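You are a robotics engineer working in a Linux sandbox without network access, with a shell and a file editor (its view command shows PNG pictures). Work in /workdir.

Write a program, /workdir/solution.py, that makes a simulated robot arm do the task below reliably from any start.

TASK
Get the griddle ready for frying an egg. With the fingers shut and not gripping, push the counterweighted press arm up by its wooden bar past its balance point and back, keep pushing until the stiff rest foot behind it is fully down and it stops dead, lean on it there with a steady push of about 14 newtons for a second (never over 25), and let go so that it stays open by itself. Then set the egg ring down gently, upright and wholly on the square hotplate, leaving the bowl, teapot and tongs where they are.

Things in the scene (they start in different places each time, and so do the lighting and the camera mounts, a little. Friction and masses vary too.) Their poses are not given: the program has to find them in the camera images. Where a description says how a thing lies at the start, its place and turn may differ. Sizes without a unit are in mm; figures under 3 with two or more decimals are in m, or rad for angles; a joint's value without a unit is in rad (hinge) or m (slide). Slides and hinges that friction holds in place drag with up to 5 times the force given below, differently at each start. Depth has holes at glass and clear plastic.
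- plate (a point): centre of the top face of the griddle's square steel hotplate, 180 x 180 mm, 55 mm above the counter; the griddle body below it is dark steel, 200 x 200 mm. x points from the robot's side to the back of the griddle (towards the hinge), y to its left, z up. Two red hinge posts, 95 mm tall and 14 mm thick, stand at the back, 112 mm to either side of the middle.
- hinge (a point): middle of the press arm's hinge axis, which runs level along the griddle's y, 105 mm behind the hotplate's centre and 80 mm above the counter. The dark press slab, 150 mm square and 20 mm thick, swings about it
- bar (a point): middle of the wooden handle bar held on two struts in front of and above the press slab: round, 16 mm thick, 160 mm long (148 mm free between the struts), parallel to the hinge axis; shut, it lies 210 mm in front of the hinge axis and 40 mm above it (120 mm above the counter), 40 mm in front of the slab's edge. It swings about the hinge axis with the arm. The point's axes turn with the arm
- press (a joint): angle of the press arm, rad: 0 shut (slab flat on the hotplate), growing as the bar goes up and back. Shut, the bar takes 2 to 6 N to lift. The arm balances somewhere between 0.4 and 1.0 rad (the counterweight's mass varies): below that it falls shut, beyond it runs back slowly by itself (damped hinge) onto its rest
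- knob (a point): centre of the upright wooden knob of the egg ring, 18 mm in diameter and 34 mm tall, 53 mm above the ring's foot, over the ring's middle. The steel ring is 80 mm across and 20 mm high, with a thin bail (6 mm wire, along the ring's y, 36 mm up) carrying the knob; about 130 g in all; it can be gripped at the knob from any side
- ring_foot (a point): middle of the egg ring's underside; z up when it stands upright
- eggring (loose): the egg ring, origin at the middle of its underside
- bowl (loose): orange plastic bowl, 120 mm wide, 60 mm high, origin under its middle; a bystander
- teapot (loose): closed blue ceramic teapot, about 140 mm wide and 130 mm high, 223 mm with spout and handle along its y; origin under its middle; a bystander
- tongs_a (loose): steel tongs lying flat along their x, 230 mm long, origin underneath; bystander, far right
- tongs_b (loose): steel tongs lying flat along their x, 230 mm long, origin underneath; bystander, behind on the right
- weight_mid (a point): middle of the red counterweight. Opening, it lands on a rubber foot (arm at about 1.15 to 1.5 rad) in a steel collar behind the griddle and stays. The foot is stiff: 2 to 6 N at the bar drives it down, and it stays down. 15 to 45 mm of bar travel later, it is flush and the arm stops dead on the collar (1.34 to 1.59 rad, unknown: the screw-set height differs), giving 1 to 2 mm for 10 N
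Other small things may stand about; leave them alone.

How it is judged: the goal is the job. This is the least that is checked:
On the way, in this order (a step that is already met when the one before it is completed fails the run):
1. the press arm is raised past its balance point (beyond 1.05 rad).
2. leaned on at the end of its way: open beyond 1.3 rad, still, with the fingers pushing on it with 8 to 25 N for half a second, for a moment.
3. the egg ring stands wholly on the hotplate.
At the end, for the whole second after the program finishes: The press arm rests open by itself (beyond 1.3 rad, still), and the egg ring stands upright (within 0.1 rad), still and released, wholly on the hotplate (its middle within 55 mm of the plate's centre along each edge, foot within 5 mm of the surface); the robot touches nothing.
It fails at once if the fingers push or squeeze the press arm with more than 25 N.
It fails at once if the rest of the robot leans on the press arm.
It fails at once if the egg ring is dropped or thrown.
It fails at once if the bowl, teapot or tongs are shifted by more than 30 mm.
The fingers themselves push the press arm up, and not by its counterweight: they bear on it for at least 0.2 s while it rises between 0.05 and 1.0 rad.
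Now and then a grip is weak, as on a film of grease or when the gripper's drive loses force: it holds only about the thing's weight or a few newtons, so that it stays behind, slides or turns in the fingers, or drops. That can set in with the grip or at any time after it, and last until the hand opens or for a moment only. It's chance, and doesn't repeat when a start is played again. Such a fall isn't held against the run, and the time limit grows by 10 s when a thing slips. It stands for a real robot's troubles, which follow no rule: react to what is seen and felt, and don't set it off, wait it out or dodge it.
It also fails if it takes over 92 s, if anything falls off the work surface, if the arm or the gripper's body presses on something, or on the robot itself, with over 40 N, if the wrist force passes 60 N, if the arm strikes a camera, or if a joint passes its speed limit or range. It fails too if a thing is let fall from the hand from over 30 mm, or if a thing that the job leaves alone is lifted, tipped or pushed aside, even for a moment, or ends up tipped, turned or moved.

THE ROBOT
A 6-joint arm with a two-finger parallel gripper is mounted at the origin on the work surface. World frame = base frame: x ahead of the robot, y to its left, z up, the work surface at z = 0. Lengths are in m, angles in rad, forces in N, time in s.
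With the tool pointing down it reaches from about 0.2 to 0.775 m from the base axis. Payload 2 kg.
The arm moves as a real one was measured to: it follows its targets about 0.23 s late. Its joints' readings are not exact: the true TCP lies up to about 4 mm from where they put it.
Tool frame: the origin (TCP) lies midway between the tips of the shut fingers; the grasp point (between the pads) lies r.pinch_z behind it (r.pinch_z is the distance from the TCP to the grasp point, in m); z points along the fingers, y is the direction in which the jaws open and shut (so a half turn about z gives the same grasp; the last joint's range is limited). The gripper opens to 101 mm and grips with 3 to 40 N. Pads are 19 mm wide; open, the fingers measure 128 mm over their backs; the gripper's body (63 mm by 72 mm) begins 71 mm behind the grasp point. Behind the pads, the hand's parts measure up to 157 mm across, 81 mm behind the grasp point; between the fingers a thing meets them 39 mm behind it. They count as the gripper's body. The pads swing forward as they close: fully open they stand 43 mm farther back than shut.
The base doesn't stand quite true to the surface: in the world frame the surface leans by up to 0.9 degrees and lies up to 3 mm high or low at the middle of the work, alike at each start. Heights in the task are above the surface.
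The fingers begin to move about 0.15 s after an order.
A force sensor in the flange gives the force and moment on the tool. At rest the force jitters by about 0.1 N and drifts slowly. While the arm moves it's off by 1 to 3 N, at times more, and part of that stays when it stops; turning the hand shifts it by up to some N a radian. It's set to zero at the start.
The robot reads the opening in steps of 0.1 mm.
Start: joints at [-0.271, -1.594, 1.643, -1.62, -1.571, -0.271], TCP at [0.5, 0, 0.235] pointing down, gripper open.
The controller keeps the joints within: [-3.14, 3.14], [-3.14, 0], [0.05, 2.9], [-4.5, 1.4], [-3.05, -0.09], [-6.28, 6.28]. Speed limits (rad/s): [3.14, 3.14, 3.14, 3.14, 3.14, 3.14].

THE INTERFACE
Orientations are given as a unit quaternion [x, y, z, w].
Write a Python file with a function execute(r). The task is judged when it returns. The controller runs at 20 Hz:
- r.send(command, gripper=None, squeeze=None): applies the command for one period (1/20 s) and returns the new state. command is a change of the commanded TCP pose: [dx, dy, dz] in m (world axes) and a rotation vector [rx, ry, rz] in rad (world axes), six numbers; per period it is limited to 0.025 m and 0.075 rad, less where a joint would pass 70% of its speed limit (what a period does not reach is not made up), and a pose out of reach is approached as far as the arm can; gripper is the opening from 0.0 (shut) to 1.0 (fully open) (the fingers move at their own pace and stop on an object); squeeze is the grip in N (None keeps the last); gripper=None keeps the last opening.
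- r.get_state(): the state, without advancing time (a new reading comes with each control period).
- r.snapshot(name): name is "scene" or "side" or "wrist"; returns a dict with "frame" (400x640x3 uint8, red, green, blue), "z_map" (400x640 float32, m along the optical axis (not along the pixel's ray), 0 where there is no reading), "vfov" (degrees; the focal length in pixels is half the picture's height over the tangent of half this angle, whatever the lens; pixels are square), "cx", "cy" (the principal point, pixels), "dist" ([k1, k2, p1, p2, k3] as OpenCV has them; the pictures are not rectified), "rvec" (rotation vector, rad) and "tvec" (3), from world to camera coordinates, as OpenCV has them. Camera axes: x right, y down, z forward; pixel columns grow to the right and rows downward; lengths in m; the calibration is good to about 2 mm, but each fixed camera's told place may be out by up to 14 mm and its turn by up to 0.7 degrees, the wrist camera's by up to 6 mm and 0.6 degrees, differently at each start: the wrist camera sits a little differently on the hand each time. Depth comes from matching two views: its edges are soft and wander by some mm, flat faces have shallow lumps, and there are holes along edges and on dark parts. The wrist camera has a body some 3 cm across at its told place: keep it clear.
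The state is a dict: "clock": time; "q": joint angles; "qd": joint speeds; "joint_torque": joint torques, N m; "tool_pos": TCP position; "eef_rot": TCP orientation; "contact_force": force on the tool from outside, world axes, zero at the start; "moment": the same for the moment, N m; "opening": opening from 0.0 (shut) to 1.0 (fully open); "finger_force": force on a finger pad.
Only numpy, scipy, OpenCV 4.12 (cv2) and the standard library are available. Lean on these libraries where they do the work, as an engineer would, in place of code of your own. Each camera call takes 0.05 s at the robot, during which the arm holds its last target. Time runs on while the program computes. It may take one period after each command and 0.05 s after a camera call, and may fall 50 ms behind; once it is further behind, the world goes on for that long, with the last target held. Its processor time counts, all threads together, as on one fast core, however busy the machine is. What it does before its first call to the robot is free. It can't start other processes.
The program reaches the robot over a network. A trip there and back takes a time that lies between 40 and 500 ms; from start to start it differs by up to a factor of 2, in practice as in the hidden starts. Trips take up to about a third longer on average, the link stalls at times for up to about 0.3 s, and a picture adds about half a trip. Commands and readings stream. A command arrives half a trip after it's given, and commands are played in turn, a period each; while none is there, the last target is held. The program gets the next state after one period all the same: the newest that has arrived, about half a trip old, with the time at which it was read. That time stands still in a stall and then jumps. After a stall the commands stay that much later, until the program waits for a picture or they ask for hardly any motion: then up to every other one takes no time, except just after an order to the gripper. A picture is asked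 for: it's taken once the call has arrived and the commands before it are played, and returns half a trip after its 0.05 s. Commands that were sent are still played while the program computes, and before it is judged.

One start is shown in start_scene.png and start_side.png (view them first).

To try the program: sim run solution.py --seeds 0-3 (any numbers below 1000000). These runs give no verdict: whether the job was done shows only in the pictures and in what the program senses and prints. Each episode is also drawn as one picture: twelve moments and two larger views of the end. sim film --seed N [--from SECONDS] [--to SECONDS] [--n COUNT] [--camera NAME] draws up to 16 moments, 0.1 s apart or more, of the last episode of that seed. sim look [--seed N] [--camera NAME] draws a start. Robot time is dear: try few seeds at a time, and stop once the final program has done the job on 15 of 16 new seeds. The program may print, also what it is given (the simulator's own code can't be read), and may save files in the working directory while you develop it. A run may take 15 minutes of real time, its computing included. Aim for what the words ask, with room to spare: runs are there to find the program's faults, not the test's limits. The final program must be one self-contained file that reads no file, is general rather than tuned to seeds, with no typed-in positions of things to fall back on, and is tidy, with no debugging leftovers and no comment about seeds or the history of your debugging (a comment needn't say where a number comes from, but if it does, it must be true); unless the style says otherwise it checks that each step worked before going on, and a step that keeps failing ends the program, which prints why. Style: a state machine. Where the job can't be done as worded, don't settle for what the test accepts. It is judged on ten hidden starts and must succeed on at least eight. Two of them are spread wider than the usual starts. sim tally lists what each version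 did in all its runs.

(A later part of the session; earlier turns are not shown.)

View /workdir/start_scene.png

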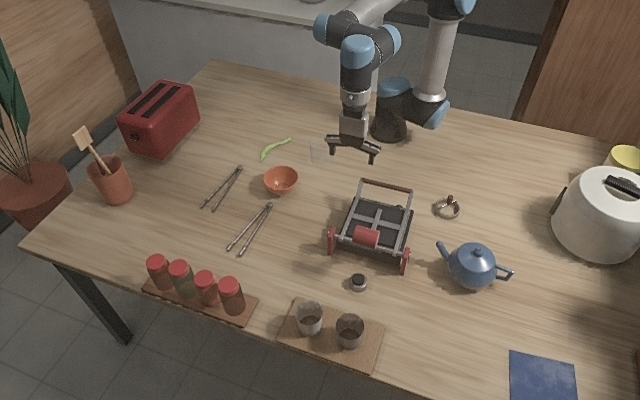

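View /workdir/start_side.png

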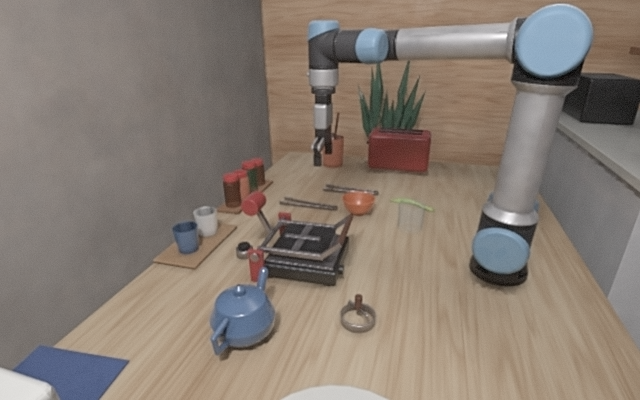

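View /workdir/pics/film_5_0.png

```bash
cd /workdir; cat > shots.py <<'E'
import sys
from util import *
log,shots=pickle.load(open(sys.argv[1],'rb'))
idx=[int(a) for a in sys.argv[2:]] or range(len(shots))
ims=[np.hstack([shots[i][1]['frame'][...,::-1],hm(shots[i][1])]) for i in idx]
ims=[cv2.resize(i,None,fx=.7,fy=.7) for i in ims]
if len(ims)%2: ims.append(ims[0]*0)
cv2.imwrite('pics/s.png',np.vstack([np.hstack(ims[i:i+2]) for i in range(0,len(ims),2)]))
E
python3 shots.py data/r224885396.pkl 0 1 2 5 6 7 8 9 10 11
```

View /workdir/pics/s.png

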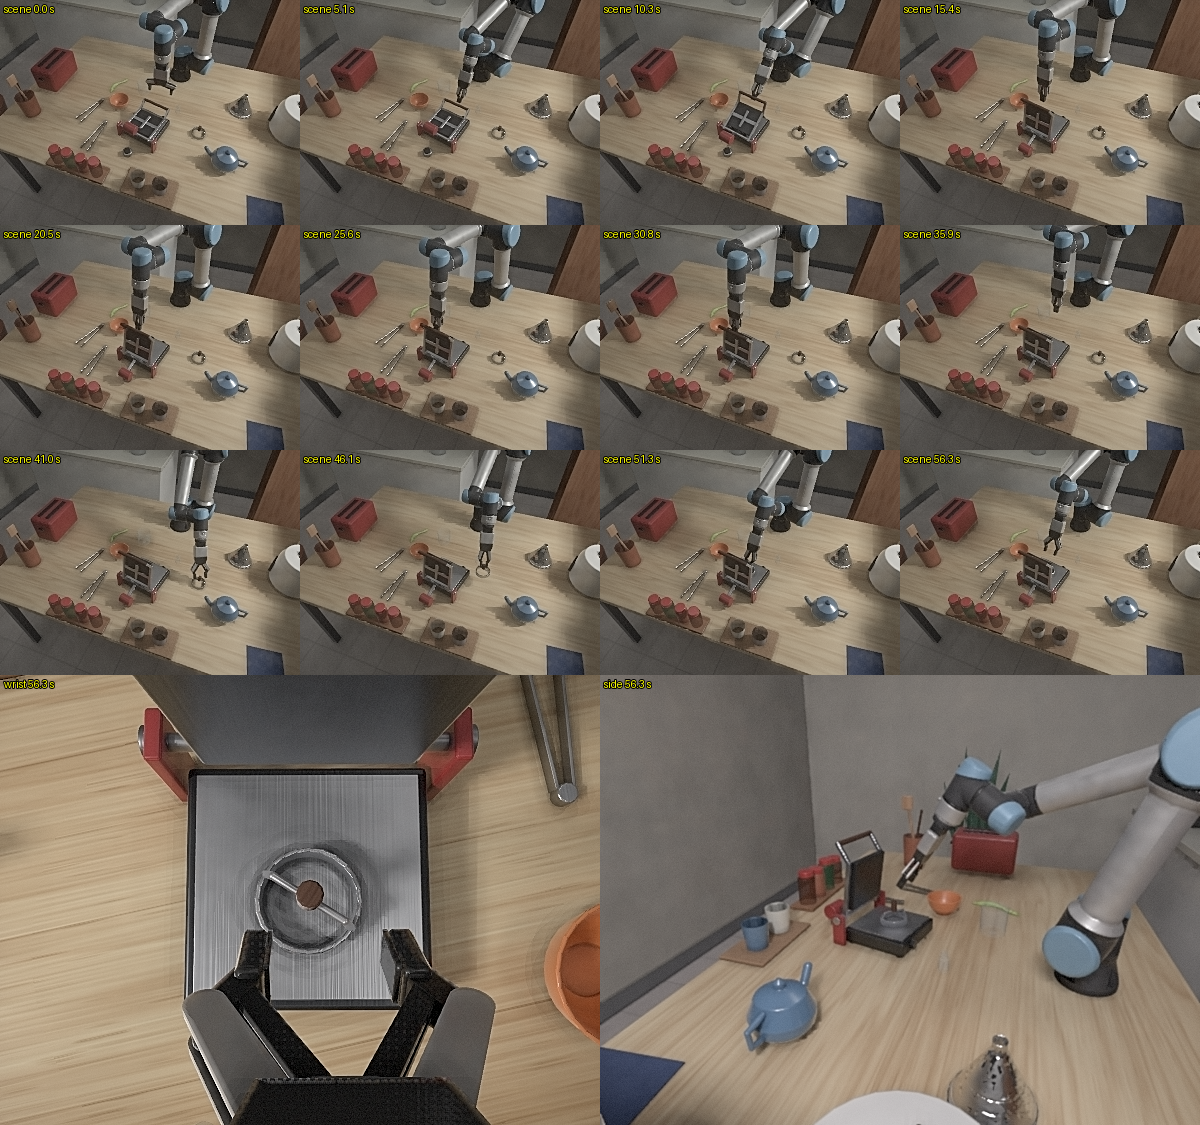

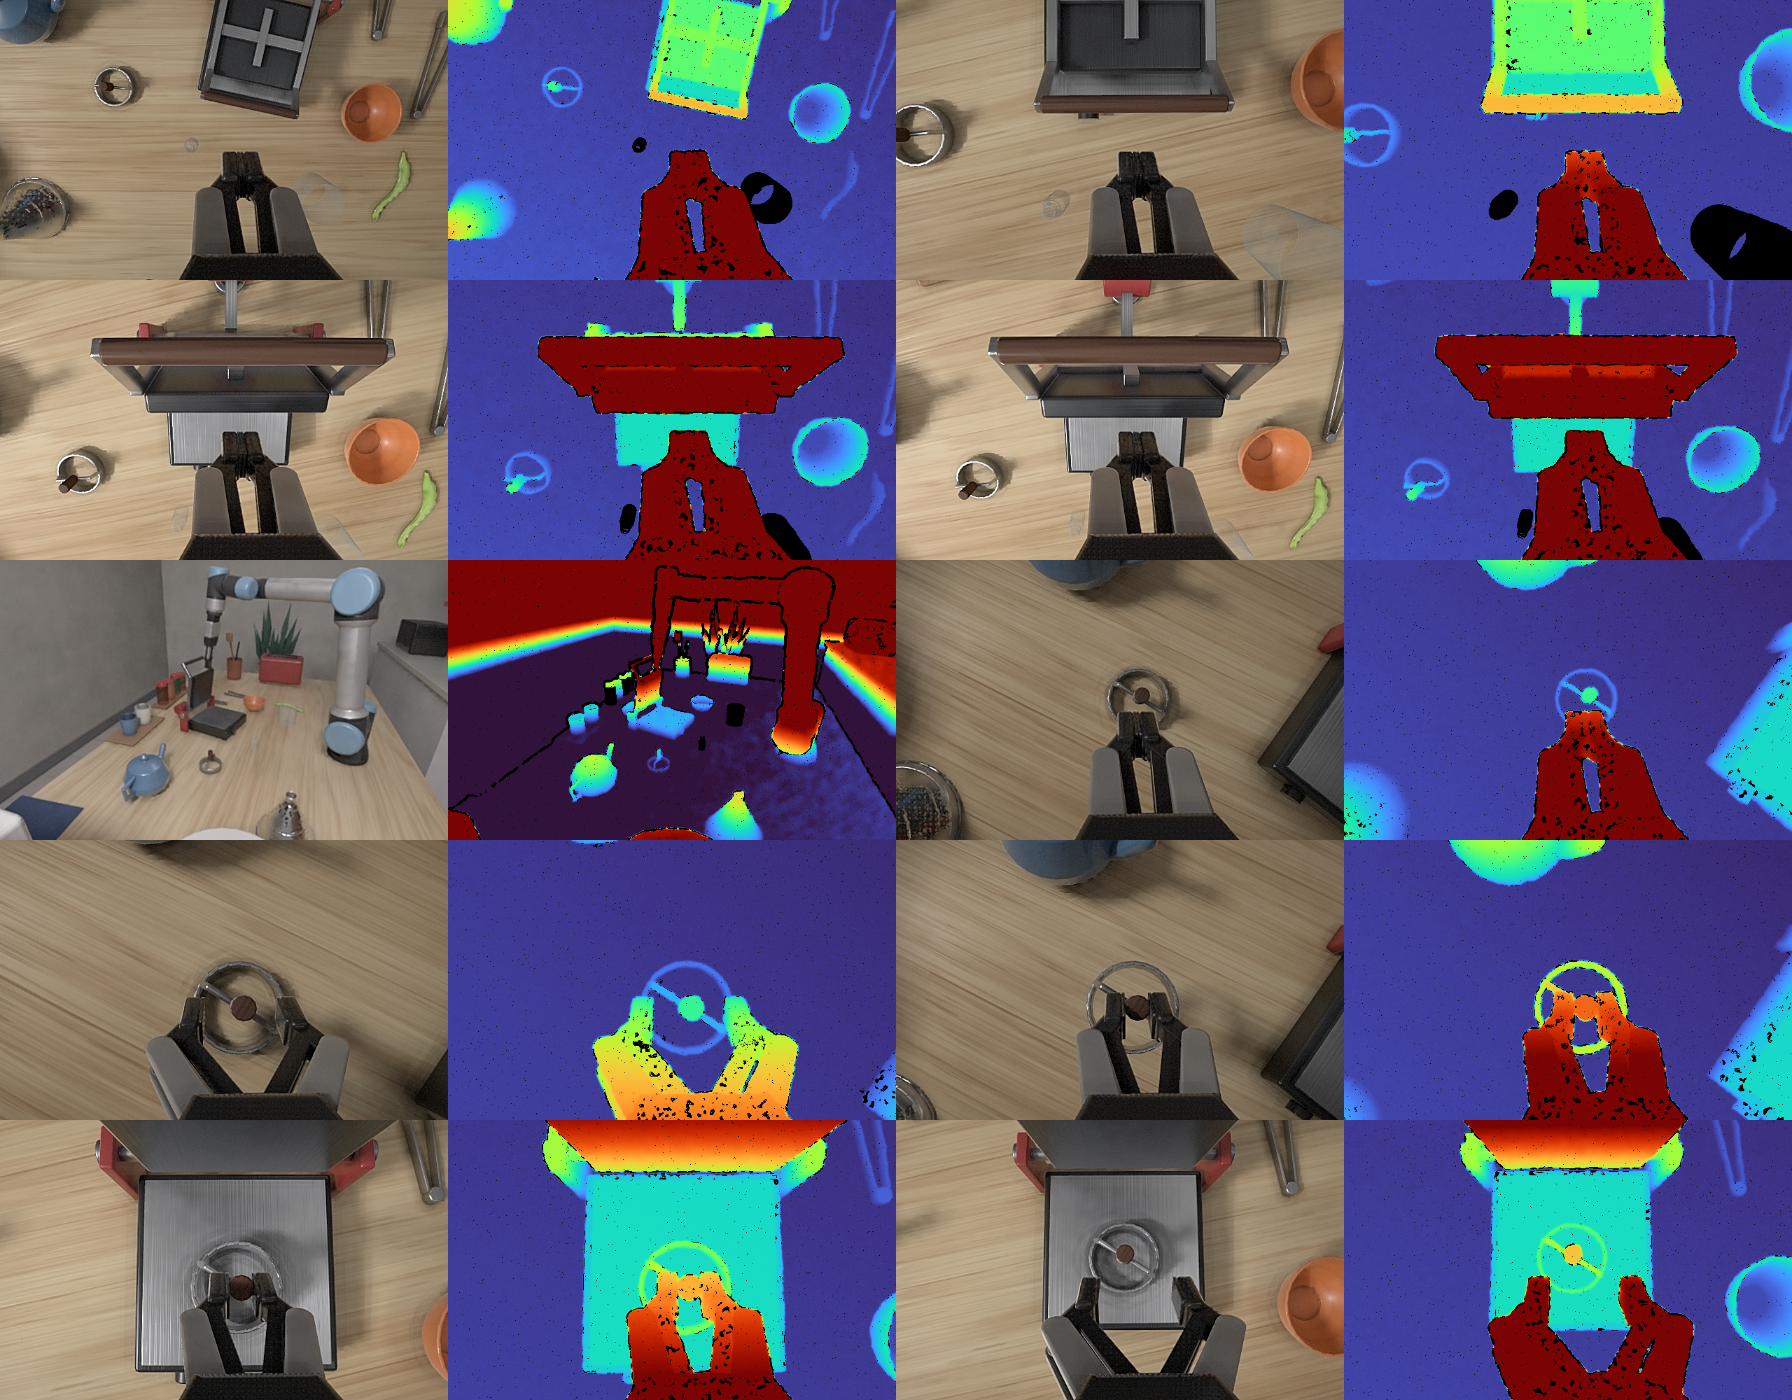

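```bash
cd /workdir; cat > solution.py <<'E'
"""Open a counterweighted griddle press, seat it on its stop and put the egg ring on the hotplate.

Everything is found in the wrist camera's depth pictures. The job is a state machine (class Job):
each state does one step, checks it and names the next state.
"""
import itertools
from collections import Counter

import cv2
import numpy as np
from scipy import ndimage
from scipy.optimize import least_squares
from scipy.spatial import cKDTree
from scipy.spatial.transform import Rotation

PERIOD = 0.05
AHEAD = np.array([1.0, 0.0, 0.0])
UP = np.array([0.0, 0.0, 1.0])

# Griddle. Its frame has the origin on the counter under the middle of the hotplate.
PLATE_HALF, PLATE_TOP, BODY_HALF = 0.090, 0.055, 0.100
HINGE = np.array([0.105, 0.0, 0.080])
BAR_SHUT = HINGE + [-0.210, 0.0, 0.040]
BAR_RADIUS, BAR_LENGTH = 0.008, 0.160
SWING = np.hypot(0.210, 0.040)
BAR_PHASE = np.arctan2(0.040, 0.210)
POST_Y, POST_TOP = 0.112, 0.095

# Egg ring. Its frame has the origin in the middle of its underside.
RING_RADIUS, RING_HEIGHT = 0.040, 0.020
KNOB_RADIUS, KNOB_BOTTOM, KNOB_TOP = 0.009, 0.036, 0.070

# Hand and arm.
FULL_OPENING = 0.101
FINGER_SIDE = 0.0077       # tool axis to the fingertips' flat side, as the wrist camera sees it
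FINGER_TAPER = 0.0066      # the flat side ends this far behind the TCP
WRIST_LENGTH = 0.334       # TCP to the wrist's bending axis
WRIST_ROOM = 0.225         # nearer to the base axis than this, the wrist comes close to the shoulder
SERVO_GIVE = 0.065e-3      # m by which the arm stays behind its target per N of load
LEAD_PER_NEWTON = 0.15e-3  # about the give of arm and stop together, in m per N
HAND_SPHERES = np.array([  # tool-frame x, y, z and radius: the part-open hand and its camera
    [0, 0.030, -0.020, 0.014], [0, -0.030, -0.020, 0.014], [0, 0.040, -0.060, 0.018],
    [0, -0.040, -0.060, 0.018], [0, 0.030, -0.090, 0.025], [0, -0.030, -0.090, 0.025],
    [0, 0, -0.130, 0.048], [0, 0, -0.180, 0.048], [0, 0, -0.240, 0.050], [0.097, -0.011, -0.173, 0.025]])

# The plan.
PAST_BALANCE = 1.12        # press angles, rad
SHORT_OF_STOP = 1.28
OPEN_ENOUGH = 1.31
LEAN_FORCE, UNSTICK_FORCE = 14.0, 19.0
LEAN_TIME = 1.2
LEAN_TILT = np.radians(8)
GRASP_TILT = np.radians(30)  # keeps hand and camera clear of the open press
GRASP_HEIGHT = 0.062
GRASP_OPENING = 0.048
SQUEEZE = 18.0
CARRY_CLEARANCE = 0.027
TRAVEL_HEIGHT = 0.19
RING_GOAL = np.array([-0.008, 0.0, PLATE_TOP])
MAX_FAILURES = 4


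class StepFailed(Exception):
    """A step did not work. `retry` names the state to go on with, if not the step's usual one."""

    def __init__(self, reason, retry=None):
        super().__init__(reason)
        self.retry = retry


# ---------------------------------------------------------------- geometry

def unit(v):
    return v / np.linalg.norm(v)


def smoothstep(u):
    return u * u * (3 - 2 * u)


def lean_of(axis):
    return np.arccos(np.clip(axis[2], -1.0, 1.0))


def turn_between(a, b):
    """The shortest rotation that takes direction a to direction b."""
    return Rotation.align_vectors([b], [a])[0]


def hand_turn(heading, tilt):
    """Tool orientation with level jaws, the fingers swung up from straight down towards `heading`."""
    return Rotation.from_euler("ZYX", [heading, -tilt, np.pi])


def bearing(p):
    return np.arctan2(p[1], p[0])


class Frame:
    """A rigid frame: an origin and a rotation."""

    def __init__(self, origin, turn):
        self.origin, self.turn = np.array(origin, float), turn

    @classmethod
    def along(cls, origin, z):
        """The frame with the given z axis whose x axis points ahead as nearly as it can."""
        y = unit(np.cross(z, AHEAD))
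        return cls(origin, Rotation.from_matrix(np.column_stack([np.cross(y, z), y, z])))

    @property
    def z(self):
        return self.turn.apply(UP)

    def world(self, p):
        return np.asarray(p) @ self.turn.as_matrix().T + self.origin

    def local(self, p):
        return (np.asarray(p) - self.origin) @ self.turn.as_matrix()

    def shifted(self, offset):
        return Frame(self.origin + offset, self.turn)

    def inverse(self):
        return Frame(self.local(np.zeros(3)), self.turn.inv())

    def __mul__(self, other):
        return Frame(self.world(other.origin), self.turn * other.turn)


def wrist_room(tool):
    """The wrist's distance from the base axis at a tool pose."""
    return np.hypot(*tool.world([0.0, 0.0, -WRIST_LENGTH])[:2])


def bar_centre(angle):
    """The bar's middle in the griddle frame at a press angle."""
    return HINGE + SWING * np.array([-np.cos(angle + BAR_PHASE), 0.0, np.sin(angle + BAR_PHASE)])


def bar_tangent(angle):
    """The direction in which the bar opens, in the griddle frame."""
    return np.array([np.sin(angle + BAR_PHASE), 0.0, np.cos(angle + BAR_PHASE)])


def press_angle(p):
    """The press angle that puts the bar in the direction of the griddle-frame point(s) p."""
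    return np.arctan2(p[..., 2] - HINGE[2], HINGE[0] - p[..., 0]) - BAR_PHASE


def press_outline(angle):
    """Griddle-frame points on the slab's face, the bar and the hinge posts at a press angle."""
    across = np.linspace(-0.085, 0.085, 12)
    arm = [[x, y, -0.025] for x in np.linspace(-0.170, 0.0, 12) for y in across]
    arm += [[-0.210, y, 0.040] for y in across]
    posts = [[HINGE[0] + x, y, POST_TOP] for x in (-0.02, 0.0, 0.02) for y in (-POST_Y - 0.007, POST_Y + 0.007)]
    return np.vstack([HINGE + Rotation.from_euler("y", angle).apply(arm), posts])


# ---------------------------------------------------------------- perception

class HeightMap:
    """The highest point over each cell of a grid, for points given in the counter's frame."""

    CELL = 0.003
    CORNER = np.array([0.15, -0.60])
    SHAPE = (250, 400)

    def __init__(self, points):
        ij = np.floor((points[:, :2] - self.CORNER) / self.CELL).astype(int)
        inside = ((ij >= 0) & (ij < self.SHAPE)).all(axis=1)
        self.height = np.zeros(self.SHAPE, np.float32)
        np.maximum.at(self.height, tuple(ij[inside].T), points[inside, 2].astype(np.float32))

    def place(self, ij):
        return self.CORNER + (np.asarray(ij) + 0.5) * self.CELL


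class WristCamera:
    """Turns wrist pictures into world points, leaving out the hand and smeared edges."""

    GLASS_HEIGHT = 0.10

    def __init__(self, arm):
        self.arm = arm
        self.shift = np.zeros(3)
        self.rays = self.depth = self.pose = None

    def look(self, calibrate=False):
        shot = self.arm.r.snapshot("wrist")
        tool = self.arm.measured()
        self.depth = depth = shot["z_map"]
        self.pose = Frame(shot["tvec"], Rotation.from_rotvec(shot["rvec"])).inverse()
        rows, cols = depth.shape
        focal = rows / 2 / np.tan(np.radians(shot["vfov"]) / 2)
        if self.rays is None:
            lens = np.array([[focal, 0, shot["cx"]], [0, focal, shot["cy"]], [0, 0, 1]])
            pixels = np.dstack(np.meshgrid(np.arange(cols), np.arange(rows))).astype(np.float32)
            flat = cv2.undistortPoints(pixels.reshape(-1, 1, 2), lens, np.asarray(shot["dist"]))
            self.rays = np.dstack([flat.reshape(rows, cols, 2), np.ones((rows, cols), np.float32)])
        kernel = np.ones((3, 3), np.uint8)
        spread = cv2.dilate(depth, kernel) - cv2.erode(np.where(depth > 0, depth, np.float32(9)), kernel)
        sound = (depth > 0) & (spread < 0.003 + 6 * depth / focal)
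        points = (tool.inverse() * self.pose).world(self.rays[sound] * depth[sound, None])
        if calibrate:
            self._calibrate(points)
        points += self.shift
        x, y, z = points.T
        pad = self.arm.opening() / 2
        fingertips = (z < 0.003) & (np.abs(x) < 0.012) & (np.abs(np.abs(y) - pad - 0.009) < 0.012)
        hand = (z < -0.030) & (x < 0.045) & (np.abs(y) < 0.085)
        return tool.world(points[~(fingertips | hand)])

    def glass(self):
        """Stand-in tops for clear things, which leave large holes in the last picture's depth."""
        holes = cv2.morphologyEx((self.depth == 0).astype(np.uint8), cv2.MORPH_OPEN, np.ones((9, 9), np.uint8))
        rays = self.rays[holes > 0][::10] @ self.pose.turn.as_matrix().T
        reach = (self.GLASS_HEIGHT / 2 - self.pose.origin[2]) / rays[:, 2:]
        return self.pose.origin + rays * reach + UP * self.GLASS_HEIGHT / 2

    def _calibrate(self, points):
        """Find the camera's mounting error from where it sees the shut fingertips."""
        tips = points[(np.abs(points - [FINGER_SIDE, 0.0, -0.010]) < [0.012, 0.025, 0.018]).all(axis=1)]
        if len(tips) < 200:
            raise StepFailed("the wrist camera does not see the fingertips")
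        side = np.median(tips[:, 0])
        face = tips[np.abs(tips[:, 0] - side) < 0.0015]
        middle = np.percentile(face[:, 1], [3, 97]).mean()
        end = np.percentile(face[:, 2], 98)
        self.shift = np.array([FINGER_SIDE - side, -middle, -FINGER_TAPER - end])
        print("DBG cal", np.round([side, middle, end], 4), len(face))


def thinned(points, count):
    return points[::max(1, len(points) // count)]


def fit_counter(points):
    """The counter's frame: the world frame, leaned and raised to fit the points near z = 0."""
    low = thinned(points[(np.abs(points[:, 2]) < 0.025) & (points[:, 0] < 0.8)], 3000)
    if len(low) < 300:
        raise StepFailed("the counter is not in view")
    design = np.column_stack([low[:, :2], np.ones(len(low))])
    a, b, c = least_squares(lambda k: design @ k - low[:, 2], [0.0, 0.0, np.median(low[:, 2])],
                            loss="cauchy", f_scale=0.001).x
    return Frame.along([0.0, 0.0, c], unit(np.array([-a, -b, 1.0])))


def fit_bar(local, centre):
    """Fit the bar near `centre` to griddle-frame points; returns its middle and yaw, or None."""
    near = local[(np.hypot(*(local - centre)[:, ::2].T) < 0.022) & (np.abs(local[:, 1] - centre[1]) < 0.105)]
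    wood = thinned(near[np.abs(near[:, 1] - centre[1]) < 0.060], 600)
    if len(wood) < 100:
        return None

    def off_axis(k, p):
        return np.hypot(p[:, 0] - k[0] + k[2] * (p[:, 1] - centre[1]), p[:, 2] - k[1])

    start = [np.median(wood[:, 0]), np.median(wood[:, 2]) - 0.006, 0.0]
    k = least_squares(lambda k: off_axis(k, wood) - BAR_RADIUS, start, loss="cauchy", f_scale=0.001,
                      x_scale=[1, 1, 20]).x
    if np.mean(np.abs(off_axis(k, wood) - BAR_RADIUS) < 0.0025) < 0.6:
        return None
    ends = np.percentile(near[off_axis(k, near) < BAR_RADIUS + 0.003, 1], [0.5, 99.5])
    if abs(np.ptp(ends) - BAR_LENGTH) > 0.025:
        return None
    return np.array([k[0] - k[2] * (ends.mean() - centre[1]), ends.mean(), k[1]]), np.arctan(k[2])


def refine_griddle(points, griddle):
    """Correct a shut griddle's frame by its bar; None if the bar is not where the frame has it."""
    bar = fit_bar(griddle.local(points), BAR_SHUT)
    if bar is None:
        return None
    turn = griddle.turn * Rotation.from_euler("z", bar[1])
    return Frame(griddle.world(bar[0]) - turn.apply(BAR_SHUT), turn)


def find_griddle(points, counter):
    """Find the shut griddle: a level rod at the bar's height with the press slab behind it."""
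    grid = HeightMap(counter.local(points))
    band = np.abs(grid.height - BAR_SHUT[2] - 0.004) < 0.010
    labels, count = ndimage.label(ndimage.binary_closing(band, np.ones((3, 3))), np.ones((3, 3)))
    for label in range(1, count + 1):
        cells = grid.place(np.argwhere(labels == label))
        if len(cells) < 60:
            continue
        middle = cells.mean(axis=0)
        across = np.linalg.svd(cells - middle, full_matrices=False)[2][1]
        turn = counter.turn * Rotation.from_euler("z", bearing(across * np.sign(across @ middle)))
        rough = Frame(counter.world([*middle, BAR_SHUT[2]]) - turn.apply(BAR_SHUT), turn)
        local = rough.local(points)
        slab = local[(np.abs(local[:, :2] - [-0.02, 0.0]) < [0.03, 0.05]).all(axis=1), 2]
        if len(slab) > 50 and 0.065 < np.median(slab) < 0.100:
            griddle = refine_griddle(points, rough)
            if griddle is not None:
                return griddle
    raise StepFailed("the griddle's bar was not found")


def find_raised_bar(points, griddle):
    """The middle of the raised bar in the griddle frame, or None."""
    local = griddle.local(points)
    on_arc = local[(np.abs(local[:, 1]) < 0.06) & (np.abs(np.hypot(*(local - HINGE)[:, ::2].T) - SWING) < 0.015)
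                   & (local[:, 2] > 0.22)]
    if len(on_arc) < 100:
        return None
    bar = fit_bar(local, bar_centre(np.median(press_angle(on_arc))))
    return None if bar is None else bar[0]


def loose_points(points, griddle):
    """The points that belong neither to the counter nor to the griddle's body and opened press."""
    local = griddle.local(points)
    body = (np.abs(local[:, :2]) < BODY_HALF + 0.005).all(axis=1) & (local[:, 2] < plate_level(local) + 0.005)
    press = (local[:, 0] > 0.065) & (local[:, 0] < 0.250) & (np.abs(local[:, 1]) < POST_Y + 0.020)
    raised = fit_counter(points).local(points)[:, 2] > 0.006
    return points[raised & ~(body | press) & (local[:, 2] < 0.145)]


def plate_level(local):
    """The hotplate's height as these griddle-frame points show it."""
    top = local[(np.abs(local - [0.0, 0.0, PLATE_TOP]) < [0.07, 0.07, 0.010]).all(axis=1), 2]
    return np.median(top) if len(top) > 1000 else PLATE_TOP


def ring_distances(points, foot, axis):
    """Signed distances of points to the ring's wall and knob, and their radius and height about it."""
    height = (points - foot) @ axis
    radius = np.sqrt(np.maximum(((points - foot) ** 2).sum(axis=1) - height ** 2, 0.0))

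    def box(across, along):
        return np.hypot(np.maximum(across, 0), np.maximum(along, 0)) + np.minimum(np.maximum(across, along), 0)

    wall = box(np.abs(radius - RING_RADIUS + 0.0015) - 0.0015, np.abs(height - RING_HEIGHT / 2) - RING_HEIGHT / 2)
    knob = box(radius - KNOB_RADIUS, np.abs(height - (KNOB_TOP + KNOB_BOTTOM) / 2) - (KNOB_TOP - KNOB_BOTTOM) / 2)
    return wall, knob, radius, height


def ring_score(points, ring):
    """The share of the wall that is seen, less a penalty for points where the ring has nothing."""
    wall, knob, radius, height = ring_distances(points, ring.origin, ring.z)
    local = ring.local(points[np.abs(wall) < 0.004])
    seen = np.count_nonzero(np.histogram(np.arctan2(local[:, 1], local[:, 0]), 24, (-np.pi, np.pi))[0]) / 24
    around = (radius < RING_RADIUS + 0.012) & (height > 0.004) & (height < KNOB_TOP + 0.020)
    bail = np.abs(height - 0.031) < 0.012
    stray = around & (np.minimum(wall, knob) > 0.006) & ~bail
    return seen - 2 * stray.sum() / max(around.sum(), 1)


def fit_ring(points, guesses):
    """Fit the ring to points, starting from the best of some frames; returns frame and score."""
    few = thinned(points, 500)
    guess = max(guesses, key=lambda ring: ring_score(few, ring))
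    _, _, radius, height = ring_distances(points, guess.origin, guess.z)
    near = thinned(points[(radius < RING_RADIUS + 0.015) & (height > -0.008)], 700)
    if len(near) < 40:
        return guess, 0.0

    def pose(k):
        return guess.origin + k[:3], unit(guess.turn.apply([k[3], k[4], RING_RADIUS]))

    k = np.zeros(5)
    for scale in (0.003, 0.001):
        k = least_squares(lambda k: np.minimum(*ring_distances(near, *pose(k))[:2]), k, loss="cauchy",
                          f_scale=scale, x_scale=0.005, max_nfev=15).x
    ring = Frame.along(*pose(k))
    return ring, ring_score(points, ring)


def leaning_axes(leans):
    return [UP] + [Rotation.from_euler("ZY", [heading, lean]).apply(UP)
                   for lean in leans for heading in np.arange(0, 2 * np.pi, 0.2 / lean)]


def find_ring(points, counter):
    """Find the ring, upright or leaning, among loose points: a slim peak with a hoop under it."""
    if len(points) < 60:
        return None
    grid = HeightMap(counter.local(points))
    peaks = (grid.height == ndimage.maximum_filter(grid.height, 13)) & (grid.height > 0.050)
    tree = cKDTree(points)
    axes = leaning_axes((0.25, 0.5, 0.75))
    best, best_score = None, 0.6
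    for ij in np.argwhere(peaks):
        peak = counter.world([*grid.place(ij), grid.height[tuple(ij)]])
        near = points[tree.query_ball_point(peak, 0.100)]
        cap = near[(near[:, 2] > peak[2] - 0.012) & (np.linalg.norm(near - peak, axis=1) < 0.035)]
        if len(near) < 60 or len(cap) < 5 or np.ptp(cap[:, :2], axis=0).max() > 0.032:
            continue
        top = cap.mean(axis=0)
        ring, score = fit_ring(near, [Frame.along(top - (KNOB_TOP - 0.002) * axis, axis) for axis in axes])
        print("DBG cand", peak.round(3), ring.origin.round(4), ring.z.round(2), round(score, 2))
        if score > best_score:
            best, best_score = ring, score
    return best


def find_held_ring(points, expected):
    """Find the ring in the hand, where it may have slid or turned from `expected`; or None."""
    grip = expected.world(UP * GRASP_HEIGHT)
    near = points[np.linalg.norm(points - grip, axis=1) < 0.100]
    axes = [expected.turn.apply(axis) for axis in leaning_axes((0.25,))]
    ring, score = fit_ring(near, [Frame.along(grip - (GRASP_HEIGHT + slid) * axis, axis)
                                  for axis in axes for slid in (0.0, 0.008, 0.016, 0.024)])
    print("DBG held", expected.local(ring.origin).round(4), ring.z.round(3), round(score, 2))
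    return ring if score > 0.4 else None


def squared_up(ring, up):
    """A nearly upright ring is taken as upright, about its knob."""
    if ring.z @ up < np.cos(0.12):
        return ring
    return Frame.along(ring.world(UP * GRASP_HEIGHT) - GRASP_HEIGHT * up, up)


# ---------------------------------------------------------------- motion

class Arm:
    """Streams poses to the robot and keeps track of the commanded pose and the force."""

    def __init__(self, r):
        self.r = r
        self.state = None
        self.target = self.measured()
        self.bias = np.zeros(3)
        self.forces = [np.zeros(3)]

    @property
    def clock(self):
        return self.state["clock"]

    def measured(self):
        self.state = self.r.get_state()
        return Frame(self.state["tool_pos"], Rotation.from_quat(self.state["eef_rot"]))

    def opening(self):
        return self.state["opening"] * FULL_OPENING

    def force(self, readings=1):
        """The force on the tool since the last tare, averaged over the last readings."""
        return np.mean(self.forces[-readings:], axis=0) - self.bias

    def step(self, pose, **gripper):
        """Command `pose` for one period; returns whether the reading that came back is a new one."""
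        command = np.r_[pose.origin - self.target.origin, (pose.turn * self.target.turn.inv()).as_rotvec()]
        before = self.clock
        self.state = self.r.send(command, **gripper)
        self.target = pose
        if self.clock > before:
            self.forces = self.forces[-9:] + [np.array(self.state["contact_force"])]
        return self.clock > before

    def hold(self, seconds):
        until = self.clock + seconds
        while self.clock < until:
            self.step(self.target)

    def tare(self):
        self.hold(0.25)
        self.bias = np.mean(self.forces[-5:], axis=0)

    def order_fingers(self, opening):
        self.step(self.target, gripper=opening / FULL_OPENING, squeeze=SQUEEZE)

    def wait_for(self, condition, seconds):
        """Hold still until `condition` is met; returns whether it was in time."""
        until = self.clock + seconds
        while not condition() and self.clock < until:
            self.step(self.target)
        return condition()

    def move(self, goal, speed=0.30, spin=0.9, limit=15.0, watch=None):
        """Go straight to `goal` with a soft start and stop, calling `watch` each period."""
        start = self.target
        shift, twist = goal.origin - start.origin, (goal.turn * start.turn.inv()).as_rotvec()
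        seconds = 1.5 * max(np.linalg.norm(shift) / speed, np.linalg.norm(twist) / spin) + 0.15
        periods = int(np.ceil(seconds / PERIOD))
        for u in smoothstep(np.arange(1, periods + 1) / periods):
            self.step(Frame(start.origin + u * shift, Rotation.from_rotvec(u * twist) * start.turn))
            self._guard(limit)
            if watch:
                watch()

    def settle(self, limit=15.0):
        """Wait until the arm has caught up with its target."""
        until = self.clock + 2.0
        while self.clock < until:
            self.step(self.target)
            self._guard(limit)
            behind = np.linalg.norm(self.target.origin - self.state["tool_pos"])
            if behind < 0.001 + SERVO_GIVE * np.linalg.norm(self.force()) and np.abs(self.state["qd"]).max() < 0.015:
                return
        self.target = self.measured()
        raise StepFailed("the arm did not reach its target")

    def go(self, goal, limit=15.0, **how):
        self.move(goal, limit=limit, **how)
        self.settle(limit)

    def _guard(self, limit):
        if np.linalg.norm(self.force(2)) > limit:
            self.move(self.measured().shifted(0.004 * unit(self.force(2))), limit=np.inf)
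            raise StepFailed("the hand ran into something")


def lead(force, wanted):
    """How far to set the target ahead of the measured position to end up pushing with `wanted`.

    As the target never runs away from the last reading, lag and link stalls can't build up force.
    """
    return SERVO_GIVE * force + LEAD_PER_NEWTON * (wanted - force)


# ---------------------------------------------------------------- the job

class Job:
    """The state machine. Each state is a method that returns the next state's name."""

    RETRY = {  # where to go on when a state fails
        "survey": "survey", "aim": "survey", "hook": "aim", "lift": "lower", "lower": "survey",
        "follow": "follow", "seat": "follow", "lean": "follow", "let_go": "follow",
        "locate_ring": "locate_ring", "grasp": "release", "pick_up": "set_down",
        "carry": "set_down", "set_down": "set_down", "release": "release",
    }

    def __init__(self, r):
        self.arm = Arm(r)
        self.camera = WristCamera(self.arm)
        self.failures = Counter()
        self.counter = self.griddle = self.clutter = None
        self.hook_tilt = None   # the hand's tilt under the shut bar
        self.angle = 0.0        # the press angle for which the fingers are commanded
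        self.rise = 0.0         # their offset outwards from the bar's nominal arc
        self.foot_angle = None  # the press angle at which the arm came to lie by itself
        self.ring = None        # where the ring was last seen
        self.ring_home = None   # where it stood at first
        self.nearby = None      # the points seen around it
        self.held = None        # its frame in the tool frame, while it is gripped
        self.route = None       # the places its foot is to pass, and the one to end on
        self.picks = 0

    def run(self):
        state = "survey"
        while state != "done":
            print("DBG", round(self.arm.clock, 2), state)
            try:
                state = getattr(self, state)()
            except StepFailed as failure:
                self.failures[state] += 1
                print(f"{self.arm.clock:.1f} s, {state}: {failure}")
                if self.failures[state] >= MAX_FAILURES:
                    print(f"Giving up: '{state}' keeps failing.")
                    return
                state = failure.retry or self.RETRY[state]
        print(f"Done after {self.arm.clock:.1f} s.")

    # ---- states: the press

    def survey(self):
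        """Shut the fingers and look over the counter for the griddle, the ring and what stands about."""
        sideways = (0.0, -0.08, 0.08, 0.0)[self.failures["survey"]]
        self.arm.order_fingers(0.0)
        self.arm.go(Frame([0.42, sideways, 0.39], hand_turn(0.0, np.radians(15))))
        if not self.arm.wait_for(lambda: self.arm.opening() < 0.0005, 2.0):
            raise StepFailed("the fingers do not shut")
        points = self.camera.look(calibrate=True)
        self.counter = fit_counter(points)
        self.griddle = find_griddle(points, self.counter)
        standing = np.vstack([points[self.counter.local(points)[:, 2] > 0.03], self.camera.glass()])
        local = self.griddle.local(standing)
        self.clutter = standing[(np.abs(local[:, :2] - [0.06, 0.0]) > [0.19, 0.135]).any(axis=1)]
        self.ring = find_ring(loose_points(points, self.griddle), self.counter)
        print("DBG griddle", self.griddle.origin.round(3), self.griddle.turn.as_euler("ZYX").round(3))
        return "aim"

    def aim(self):
        """Take a close look at the bar from just above and in front of it."""
        self.arm.go(self.finger_pose(0.0, np.radians(25), depth=-0.050, gap=0.010))
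        griddle = refine_griddle(self.camera.look(), self.griddle)
        if griddle is None:
            raise StepFailed("the bar is not where it was seen")
        self.griddle = griddle
        tilts = np.radians(np.arange(42, 31, -1))
        self.hook_tilt = next((tilt for tilt in tilts if wrist_room(self.finger_pose(0.0, tilt, 0.025)) > WRIST_ROOM),
                              tilts[-1])
        print("DBG tilt", np.degrees(self.hook_tilt))
        return "hook"

    def hook(self):
        """Slide the shut fingers down past the bar and swing their flat side under it."""
        self.arm.tare()
        self.angle, self.rise = -0.020, 0.0
        self.arm.move(self.finger_pose(0.0, np.radians(25), depth=0.025, gap=0.010), speed=0.12, limit=8.0)
        self.arm.go(self.arc_pose(self.angle), spin=0.5, limit=8.0)
        self.arm.tare()
        return "lift"

    def lift(self):
        """Push the bar up along its arc until the press is past its balance point."""
        self.sweep(PAST_BALANCE)
        return "follow"

    def lower(self):
        """After a jam, let the press down again on the fingers."""
        self.sweep(-0.020)
        return "aim"

    def follow(self):
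        """See where the press has run to by itself and bring the fingers up to the bar."""
        self.back_off()
        for _ in range(6):
            bar = find_raised_bar(self.camera.look(), self.griddle)
            if bar is None:
                raise StepFailed("the bar is not seen raised", "survey" if self.foot_angle is None else None)
            seen = press_angle(bar)
            self.rise = np.hypot(*(bar - HINGE)[::2]) - SWING
            print("DBG seen", round(seen, 3), round(self.angle, 3), round(self.rise, 4))
            if self.foot_angle is None or seen > self.angle + 0.03:
                self.foot_angle = seen
            if seen < SHORT_OF_STOP - 0.015:
                self.sweep(SHORT_OF_STOP, rate=0.12)
                self.back_off()
            elif seen > self.angle + 0.025:
                self.sweep(seen - 0.015)
                self.arm.settle()
            else:
                return "seat"
        raise StepFailed("the press does not come to rest")

    def seat(self):
        """Drive the rest foot down until the press stops dead."""
        self.arm.tare()
        wanted, trail = LEAN_FORCE, []
        deadline = self.arm.clock + 30.0
        while self.arm.clock < deadline:
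            push, angle = self.bar_push(), self.felt_angle()
            self.push_bar(angle + lead(push, wanted) / SWING)
            trail = [(t, a) for t, a in trail if t > self.arm.clock - 0.8] + [(self.arm.clock, angle)]
            stopped = len(trail) > 10 and (angle - trail[0][1]) * SWING < 0.0005 and push > wanted - 5.0
            if stopped and angle > OPEN_ENOUGH and (angle - self.foot_angle) * SWING > 0.012:
                print("DBG stop", round(angle, 3), round(push, 1))
                return "lean"
            if stopped and wanted == UNSTICK_FORCE:
                break
            if stopped:
                wanted, trail = UNSTICK_FORCE, []
        raise StepFailed("the rest foot does not go down")

    def lean(self):
        """Lean on the stop with a steady push."""
        steady = []
        deadline = self.arm.clock + 8.0
        while self.arm.clock < deadline:
            push, angle = self.bar_push(), self.felt_angle()
            if abs(push - LEAN_FORCE) > 1.5 or (steady and abs(angle - steady[0][1]) * SWING > 0.0005):
                steady = []
            steady.append((self.arm.clock, angle, push))
            if self.arm.clock - steady[0][0] >= LEAN_TIME:
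                print(f"Leaned on the stop at {angle:.2f} rad with {np.mean(steady, axis=0)[2]:.1f} N.")
                print("DBG", self.griddle.turn.inv().apply(self.arm.force(5)).round(1), self.rise)
                return "let_go"
            self.push_bar(self.angle + (LEAN_FORCE - push) * LEAD_PER_NEWTON * PERIOD / SWING)
        raise StepFailed("the push did not become steady")

    def let_go(self):
        """Draw the fingers back and see that the press stays open."""
        stop = self.felt_angle()
        self.angle = stop - 0.06
        self.arm.go(self.arc_pose(self.angle), speed=0.04, limit=25.0)
        bar = find_raised_bar(self.camera.look(), self.griddle)
        if bar is None or press_angle(bar) < max(OPEN_ENOUGH, stop - 0.04):
            raise StepFailed("the press did not stay on its stop")
        print("DBG open", round(press_angle(bar), 3), self.griddle.turn.inv().apply(self.arm.force(3)).round(1))
        self.angle = press_angle(bar)
        self.arm.move(Frame(self.griddle.world([-0.05, 0.0, 0.30]), self.arm.target.turn))
        self.arm.order_fingers(GRASP_OPENING)
        return "locate_ring"

    # ---- states: the ring

    def locate_ring(self):
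        """Look closely at the ring. The job is done if it stands well within the hotplate."""
        around = [[-0.08, 0.0, 0.0], [-0.05, 0.25, 0.0], [-0.05, -0.25, 0.0]]
        for spot in ([self.ring.origin] if self.ring else []) + list(self.griddle.world(around)):
            ring = self.view_ring(spot)
            if ring is not None and np.linalg.norm((ring.origin - spot)[:2]) > 0.05:
                ring = self.view_ring(ring.origin)
            if ring is not None:
                break
        else:
            raise StepFailed("the ring is not seen standing anywhere")
        self.ring = squared_up(ring, self.counter.z)
        if self.ring_home is None:
            self.ring_home = self.ring.origin
        x, y, z = self.griddle.local(ring.origin)
        raised = z - plate_level(self.griddle.local(self.nearby))
        if max(abs(x), abs(y)) < PLATE_HALF - RING_RADIUS - 0.006 and abs(raised) < 0.005 and lean_of(ring.z) < 0.12:
            print(f"The ring stands {x * 1000:.0f}, {y * 1000:.0f} mm from the hotplate's middle.")
            return "done"
        self.picks += 1
        if self.picks > MAX_FAILURES + 1:
            raise StepFailed("the ring does not end up on the hotplate")
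        return "grasp"

    def grasp(self):
        """Grip the ring's knob."""
        pose = self.choose_grasp()
        self.arm.move(pose.shifted(0.045 * self.ring.z))
        self.arm.go(pose, speed=0.08, limit=10.0)
        self.arm.order_fingers(0.0)
        self.arm.wait_for(lambda: self.arm.state["finger_force"] > SQUEEZE / 2 or self.arm.opening() < 0.005, 2.0)
        self.arm.hold(0.2)
        print("DBG grip", self.arm.opening(), self.arm.state["finger_force"], self.arm.force().round(1))
        if abs(self.arm.opening() - 2 * KNOB_RADIUS) > 0.005:
            raise StepFailed("the fingers did not close on the knob")
        self.held = pose.inverse() * self.ring
        return "pick_up"

    def pick_up(self):
        """Lift the ring to carrying height and see that it hangs as it was gripped."""
        upright = lean_of(self.ring.z) < 0.12
        self.route = self.plan_route(self.griddle.world(RING_GOAL) if self.can_reach_plate() else self.ring_home)
        self.arm.move(self.arm.target.shifted(UP * (self.route[0][2] - self.ring.origin[2])), speed=0.15,
                      watch=self.check_grip)
        if not upright:
            self.arm.move(self.ring_pose(self.route[0], bearing(self.route[0])), watch=self.check_grip)
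        self.arm.settle()
        slid = self.look_at_held()[0]
        if slid > 0.006 and upright:
            self.route = [self.ring.origin]
            raise StepFailed(f"the ring has slid {slid * 1000:.0f} mm in the fingers")
        return "carry"

    def carry(self):
        """Take the ring, upright, to above where it is to stand."""
        for place in self.route[1:-1]:
            self.arm.move(self.ring_pose(place, self.heading_at(place)), speed=0.25, watch=self.check_grip)
        return "set_down"

    def set_down(self):
        """Measure the gap under the ring, lower it, and feel it touch."""
        place = self.route[-1]
        self.check_grip()
        self.arm.go(self.ring_pose(place + UP * CARRY_CLEARANCE, self.heading_at(place)), speed=0.15,
                    watch=self.check_grip)
        points = self.look_at_held()[1]
        below = points[(np.abs(points - place) < [0.06, 0.06, 0.008]).all(axis=1), 2]
        if len(below) > 500:
            place = np.r_[place[:2], np.median(below)]
        standing = self.ring_pose(place, self.heading_at(place))
        self.arm.tare()
        self.arm.go(standing.shifted(0.004 * UP), speed=0.05, limit=6.0, watch=self.check_grip)
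        deadline = self.arm.clock + 6.0
        while (touch := self.arm.force(2)[2]) < 2.5:
            gap = self.arm.state["tool_pos"][2] - standing.origin[2]
            if gap < -0.004:
                break
            if self.arm.clock > deadline:
                raise StepFailed("the ring does not come down")
            self.check_grip()
            self.arm.step(standing.shifted(UP * (gap - lead(touch, 6.0))))
        print("DBG touch", round(touch, 1), round(self.arm.state["tool_pos"][2] - standing.origin[2], 4))
        self.arm.step(standing.shifted(UP * (self.arm.state["tool_pos"][2] - standing.origin[2])))
        self.ring = Frame.along(place, UP)
        return "release"

    def release(self):
        """Open the fingers and draw them off the knob."""
        self.held = None
        self.arm.order_fingers(GRASP_OPENING)
        if not self.arm.wait_for(lambda: self.arm.opening() > GRASP_OPENING - 0.005, 2.5):
            raise StepFailed("the fingers do not open")
        self.arm.move(self.arm.target.shifted(0.04 * UP), speed=0.15)
        return "locate_ring"

    # ---- helpers: the press

    def finger_pose(self, angle, tilt, depth, gap=0.0):
        """The pose with the fingers' flat side `gap` from the bar and their tips `depth` past it."""
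        turn = hand_turn(0.0, tilt)
        tcp = bar_centre(angle) - turn.apply([BAR_RADIUS + FINGER_SIDE + gap, 0.0, -depth])
        return self.griddle * Frame(tcp, turn)

    def arc_pose(self, angle):
        """The pushing pose at a press angle.

        At first the fingers are a steep ramp under the bar; they draw back as they rise, so that
        friction helps to lift. Then they turn with the press, and at last let the bar roll on them.
        """
        tilt = np.interp(angle, [0.55, 1.09], [self.hook_tilt, LEAN_TILT])
        depth = np.interp(angle, [0.0, 0.5, 1.1, 1.7], [0.025, 0.016, 0.020, 0.020 - 0.6 * BAR_RADIUS])
        return self.finger_pose(angle, tilt, depth - self.rise)

    def sweep(self, goal, rate=0.22):
        """Move the fingers along the arc to a press angle, more slowly the harder they push."""
        start, deadline = self.angle, self.arm.clock + 3.0 + 3 * abs(goal - self.angle) / rate
        while self.angle != goal:
            if self.arm.clock > deadline:
                raise StepFailed("the press jams")
            ease = min(1.0, 0.25 + 7.5 * min(abs(self.angle - start), 2 * abs(goal - self.angle)))
            if goal > self.angle:
                ease *= np.clip((15.0 - np.linalg.norm(self.arm.force(2))) / 6.0, -0.2, 1.0)
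            stride = rate * PERIOD * ease
            self.angle = goal if stride >= abs(goal - self.angle) else self.angle + np.sign(goal - start) * stride
            self.arm.step(self.arc_pose(self.angle))

    def back_off(self):
        """Take the fingers a little off the bar."""
        self.arm.settle(limit=25.0)
        self.angle -= 0.015
        self.arm.go(self.arc_pose(self.angle), limit=25.0)

    def bar_push(self):
        """The force with which the fingers push the bar along its arc."""
        return -self.arm.force() @ self.griddle.turn.apply(bar_tangent(self.angle))

    def felt_angle(self):
        """The press angle at which the bar lies against the fingers where they are now."""
        behind = self.arm.target.origin - self.arm.state["tool_pos"]
        return self.angle - behind @ self.griddle.turn.apply(bar_tangent(self.angle)) / SWING

    def push_bar(self, angle):
        """Command a press angle for one period, giving way to any force towards or from the hinge."""
        outward = self.griddle.turn.apply(unit(bar_centre(self.angle) - HINGE))
        give = self.arm.force() @ outward * LEAD_PER_NEWTON * PERIOD
        self.angle, self.rise = angle, np.clip(self.rise + give, -0.006, 0.006)
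        self.arm.step(self.arc_pose(angle))
        while not self.arm.r.get_state()["clock"] or False:
            pass

    # ---- helpers: the ring

    def heading_at(self, place):
        """The hand's heading at a place: square to the press over the griddle, else away from the base."""
        over_griddle = np.abs(self.griddle.local(place)[:2]).max() < BODY_HALF
        return bearing(self.griddle.turn.apply(AHEAD) if over_griddle else place)

    def view_ring(self, spot):
        """Look down at a spot, keeping clear of the open press; returns the ring's frame or None."""
        heading = self.heading_at(spot)
        tcp = self.griddle.local(spot - 0.04 * np.array([np.cos(heading), np.sin(heading), 0.0]))
        tcp[2] = TRAVEL_HEIGHT
        if abs(tcp[1]) < 0.2:
            tcp[0] = min(tcp[0], -0.02)
        pose = Frame(self.griddle.world(tcp), hand_turn(heading, GRASP_TILT))
        pose = pose.shifted(max(0.0, WRIST_ROOM - wrist_room(pose)) * unit(pose.origin * [1, 1, 0]))
        here = self.griddle.local(self.arm.target.origin)
        if here[2] < TRAVEL_HEIGHT - 0.05:
            self.arm.move(self.arm.target.shifted(UP * (TRAVEL_HEIGHT - here[2])))
        if here[1] * tcp[1] < 0 and abs(here[1]) > 0.05:
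            self.arm.move(self.griddle * Frame([-0.05, 0.0, TRAVEL_HEIGHT], hand_turn(0.0, GRASP_TILT)))
        self.arm.go(pose)
        self.arm.tare()
        self.nearby = self.camera.look()
        return find_ring(loose_points(self.nearby, self.griddle), self.counter)

    def choose_grasp(self):
        """The grasp on the knob that is nearest to the usual hand pose and has room around it."""
        _, _, radius, height = ring_distances(self.nearby, self.ring.origin, self.ring.z)
        others = self.nearby[(radius > RING_RADIUS + 0.008) | (height > KNOB_TOP + 0.010)]
        tree = cKDTree(np.vstack([thinned(others, 20000), self.griddle.world(press_outline(self.angle))]))
        grip = self.ring.world(UP * GRASP_HEIGHT)
        heading, leaning = self.heading_at(grip), turn_between(UP, self.ring.z)
        usual = hand_turn(heading, GRASP_TILT)
        best, best_cost = None, np.inf
        for swing, tilt in itertools.product(np.radians(np.arange(-75, 76, 15)), np.radians([30, 22, 10, 0, -15])):
            turn = leaning * hand_turn(heading + swing, tilt)
            pose = Frame(grip + turn.apply(UP * self.arm.r.pinch_z), turn)
            centres = pose.world(HAND_SPHERES[:, :3])
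            room = (tree.query(centres, distance_upper_bound=0.08)[0] - HAND_SPHERES[:, 3]).min()
            cost = (turn * usual.inv()).magnitude() + abs(tilt - GRASP_TILT) + 100 * max(0.0, 0.015 - room)
            if room > 0.0 and wrist_room(pose) > WRIST_ROOM - 0.02 and cost < best_cost:
                best, best_cost = pose, cost
        if best is None:
            raise StepFailed("there is no room to grip the knob")
        print("DBG grasp cost", round(best_cost, 2))
        return best

    def can_reach_plate(self):
        """Whether the hand, as it holds the ring, leans back far enough to clear the open press."""
        return self.held.inverse().z[0:2] @ self.held.inverse().z[0:2] > 0 and self.held.z[0] > np.sin(np.radians(18))

    def ring_pose(self, place, heading):
        """The tool pose that has the held ring upright with its foot at `place`."""
        turn = hand_turn(heading, np.arctan2(self.held.z[0], -self.held.z[2]))
        turn = turn_between(turn.apply(self.held.z), self.counter.z) * turn
        return Frame(place - turn.apply(self.held.origin), turn)

    def plan_route(self, goal):
        """The lowest short way to `goal`: the foot's places at carrying height, then the goal."""
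        start = self.ring.origin
        press = self.griddle.world(press_outline(self.angle))
        clutter = self.clutter[np.linalg.norm((self.clutter - self.ring_home)[:, :2], axis=1) > RING_RADIUS + 0.008]
        things = np.vstack([clutter, press[press[:, 2] < 0.18]])
        tree = cKDTree(things[:, :2])
        floor = self.griddle.world(UP * PLATE_TOP)[2]
        side = np.sign(self.griddle.local(start)[1])
        detours = self.griddle.world([[-0.02, 0.18 * side, 0.0], [-0.10, 0.18 * side, 0.0], [-0.13, 0.08 * side, 0.0]])

        def rate(way):
            line = np.vstack([np.linspace(a, b, 20) for a, b in zip(way, way[1:])])[:, :2]
            passed = np.unique(np.concatenate(tree.query_ball_point(line, RING_RADIUS + 0.015))).astype(int)
            height = things[passed, 2].max(initial=max(floor, start[2])) + CARRY_CLEARANCE
            return height + 0.15 * np.linalg.norm(np.diff(line, axis=0), axis=1).sum(), height, way

        _, height, way = min(map(rate, [[start, goal]] + [[start, via, goal] for via in detours]), key=lambda r: r[0])
        print("DBG route", round(height, 3), len(way))
        return [np.r_[place[:2], height] for place in way] + [goal]

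    def check_grip(self):
        """Notice the ring dropping out of the fingers."""
        if self.arm.opening() < KNOB_RADIUS:
            self.ring = self.arm.measured() * self.held
            raise StepFailed("the ring slipped out of the fingers", "release")

    def look_at_held(self):
        """Measure how the ring sits in the hand; returns how far it has slid, and the points seen."""
        points = self.camera.look()
        self.check_grip()
        tool = self.arm.measured()
        expected = tool * self.held
        ring = find_held_ring(loose_points_above(points, expected), expected)
        if ring is None:
            return 0.0, points
        ring = squared_up(ring, expected.z)
        self.held = tool.inverse() * ring
        return -expected.local(ring.origin)[2], points


def loose_points_above(points, expected):
    return points[expected.local(points)[:, 2] > -0.020]


def execute(r):
    Job(r).run()
E
python3 - <<'E'
s=open('/workdir/solution.py').read()
s=s.replace('''        self.arm.step(self.arc_pose(angle))
        while not self.arm.r.get_state()["clock"] or False:
            pass
''','''        fresh = self.arm.step(self.arc_pose(angle))
        while not fresh:
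            fresh = self.arm.step(self.arm.target)
''').replace('"""Command a press angle for one period, giving way to any force towards or from the hinge."""','"""Command a press angle until the next reading, giving way to force towards or from the hinge."""')
s=s.replace("return self.held.inverse().z[0:2] @ self.held.inverse().z[0:2] > 0 and self.held.z[0] >","return self.held.z[0] >")
s=s.replace('''def loose_points_above(points, expected):
    return points[expected.local(points)[:, 2] > -0.020]


''','').replace("loose_points_above(points, expected)","points")
s=s.replace("near = points[np.linalg.norm(points - grip, axis=1) < 0.100]","near = points[(np.linalg.norm(points - grip, axis=1) < 0.100) & (expected.local(points)[:, 2] > -0.020)]")
open('/workdir/solution.py','w').write(s)
E
cat > off2.py <<'E'
import pickle,time
from solution import *
from off import FR
log,shots=pickle.load(open('data/r224885396.pkl','rb'))
fr=FR(*shots[0][1:]); fr.pinch_z=.015; J=Job(fr); cam=J.camera
def L(i,c=False): fr.shot,fr.st=shots[i][1:]; return cam.look(c)
p=L(0,True); J.counter=fit_counter(p); J.griddle=g=find_griddle(p,J.counter); gl=cam.glass(); print(len(gl),gl.min(0),gl.max(0))
standing = np.vstack([p[J.counter.local(p)[:, 2] > 0.03], gl]); local = g.local(standing); J.clutter = standing[(np.abs(local[:, :2] - [0.06, 0.0]) > [0.19, 0.135]).any(axis=1)]
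print(find_raised_bar(L(2),g), find_raised_bar(L(5),g)); J.angle=1.44
J.nearby=L(7); J.ring=squared_up(find_ring(loose_points(J.nearby,g),J.counter),J.counter.z); J.ring_home=J.ring.origin
t=time.time();pose=J.choose_grasp(); print(pose.origin,pose.turn.as_euler('ZYX'),time.time()-t)
L(8); J.held=J.arm.measured().inverse()*J.ring; print(J.held.z,J.can_reach_plate())
t=time.time();print(J.plan_route(g.world(RING_GOAL)),time.time()-t)
for i in (9,10):
    fr.shot,fr.st=shots[i][1:]; t=time.time();print(J.look_at_held()[0],time.time()-t)
q=J.ring_pose(g.world(RING_GOAL),0); print(q.origin,q.turn.as_euler('ZYX'))
print(press_outline(1.34)[[0,143,144]])
E
python3 off2.py
```

```text
DBG cal [ 0.0074  0.0014 -0.0069] 993
339 [ 0.18532153 -0.24829467  0.1       ] [0.37329594 0.08280377 0.1       ]
[0.09730197 0.0012163  0.29394486] [0.11829442 0.00152443 0.29373119]
DBG cand [0.221 0.406 0.072] [0.2253 0.4227 0.022 ] [ 0.13 -0.4   0.91] 0.31
DBG cand [0.482 0.235 0.073] [0.4763 0.237  0.0012] [ 0.02 -0.01  1.  ] 0.78
DBG cand [0.614 0.301 0.078] [0.6093 0.3678 0.0451] [-0.04 -0.95  0.31] 0.07
DBG grasp cost 0.01
[0.48386653 0.23988721 0.05015026] [ 0.45475395 -0.51753534 -3.13097157] 0.03240633010864258
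[ 0.50520457  0.00921905 -0.86295038] True
DBG route 0.084 2
[array([0.47668044, 0.23683115, 0.08351462]), array([ 0.53904698, -0.05519459,  0.08351462]), array([ 0.53904698, -0.05519459,  0.05659851])] 0.005684614181518555
DBG held [ 0.0002  0.0005 -0.0009] [ 0.015 -0.006  1.   ] 0.79
0.0009009590807893929 0.04458332061767578
DBG held [-0.0003 -0.     -0.0003] [ 0.025 -0.018  1.   ] 0.79
0.0003356504061248106 0.05569934844970703
[ 0.54589979 -0.05591596  0.10693885] [ 2.18342937e-03 -5.20131134e-01  3.13741051e+00]
[[ 0.04177491 -0.085       0.23977355]
 [ 0.08066289  0.085       0.07428118]
 [ 0.09590129 -0.085       0.29358187]]
```

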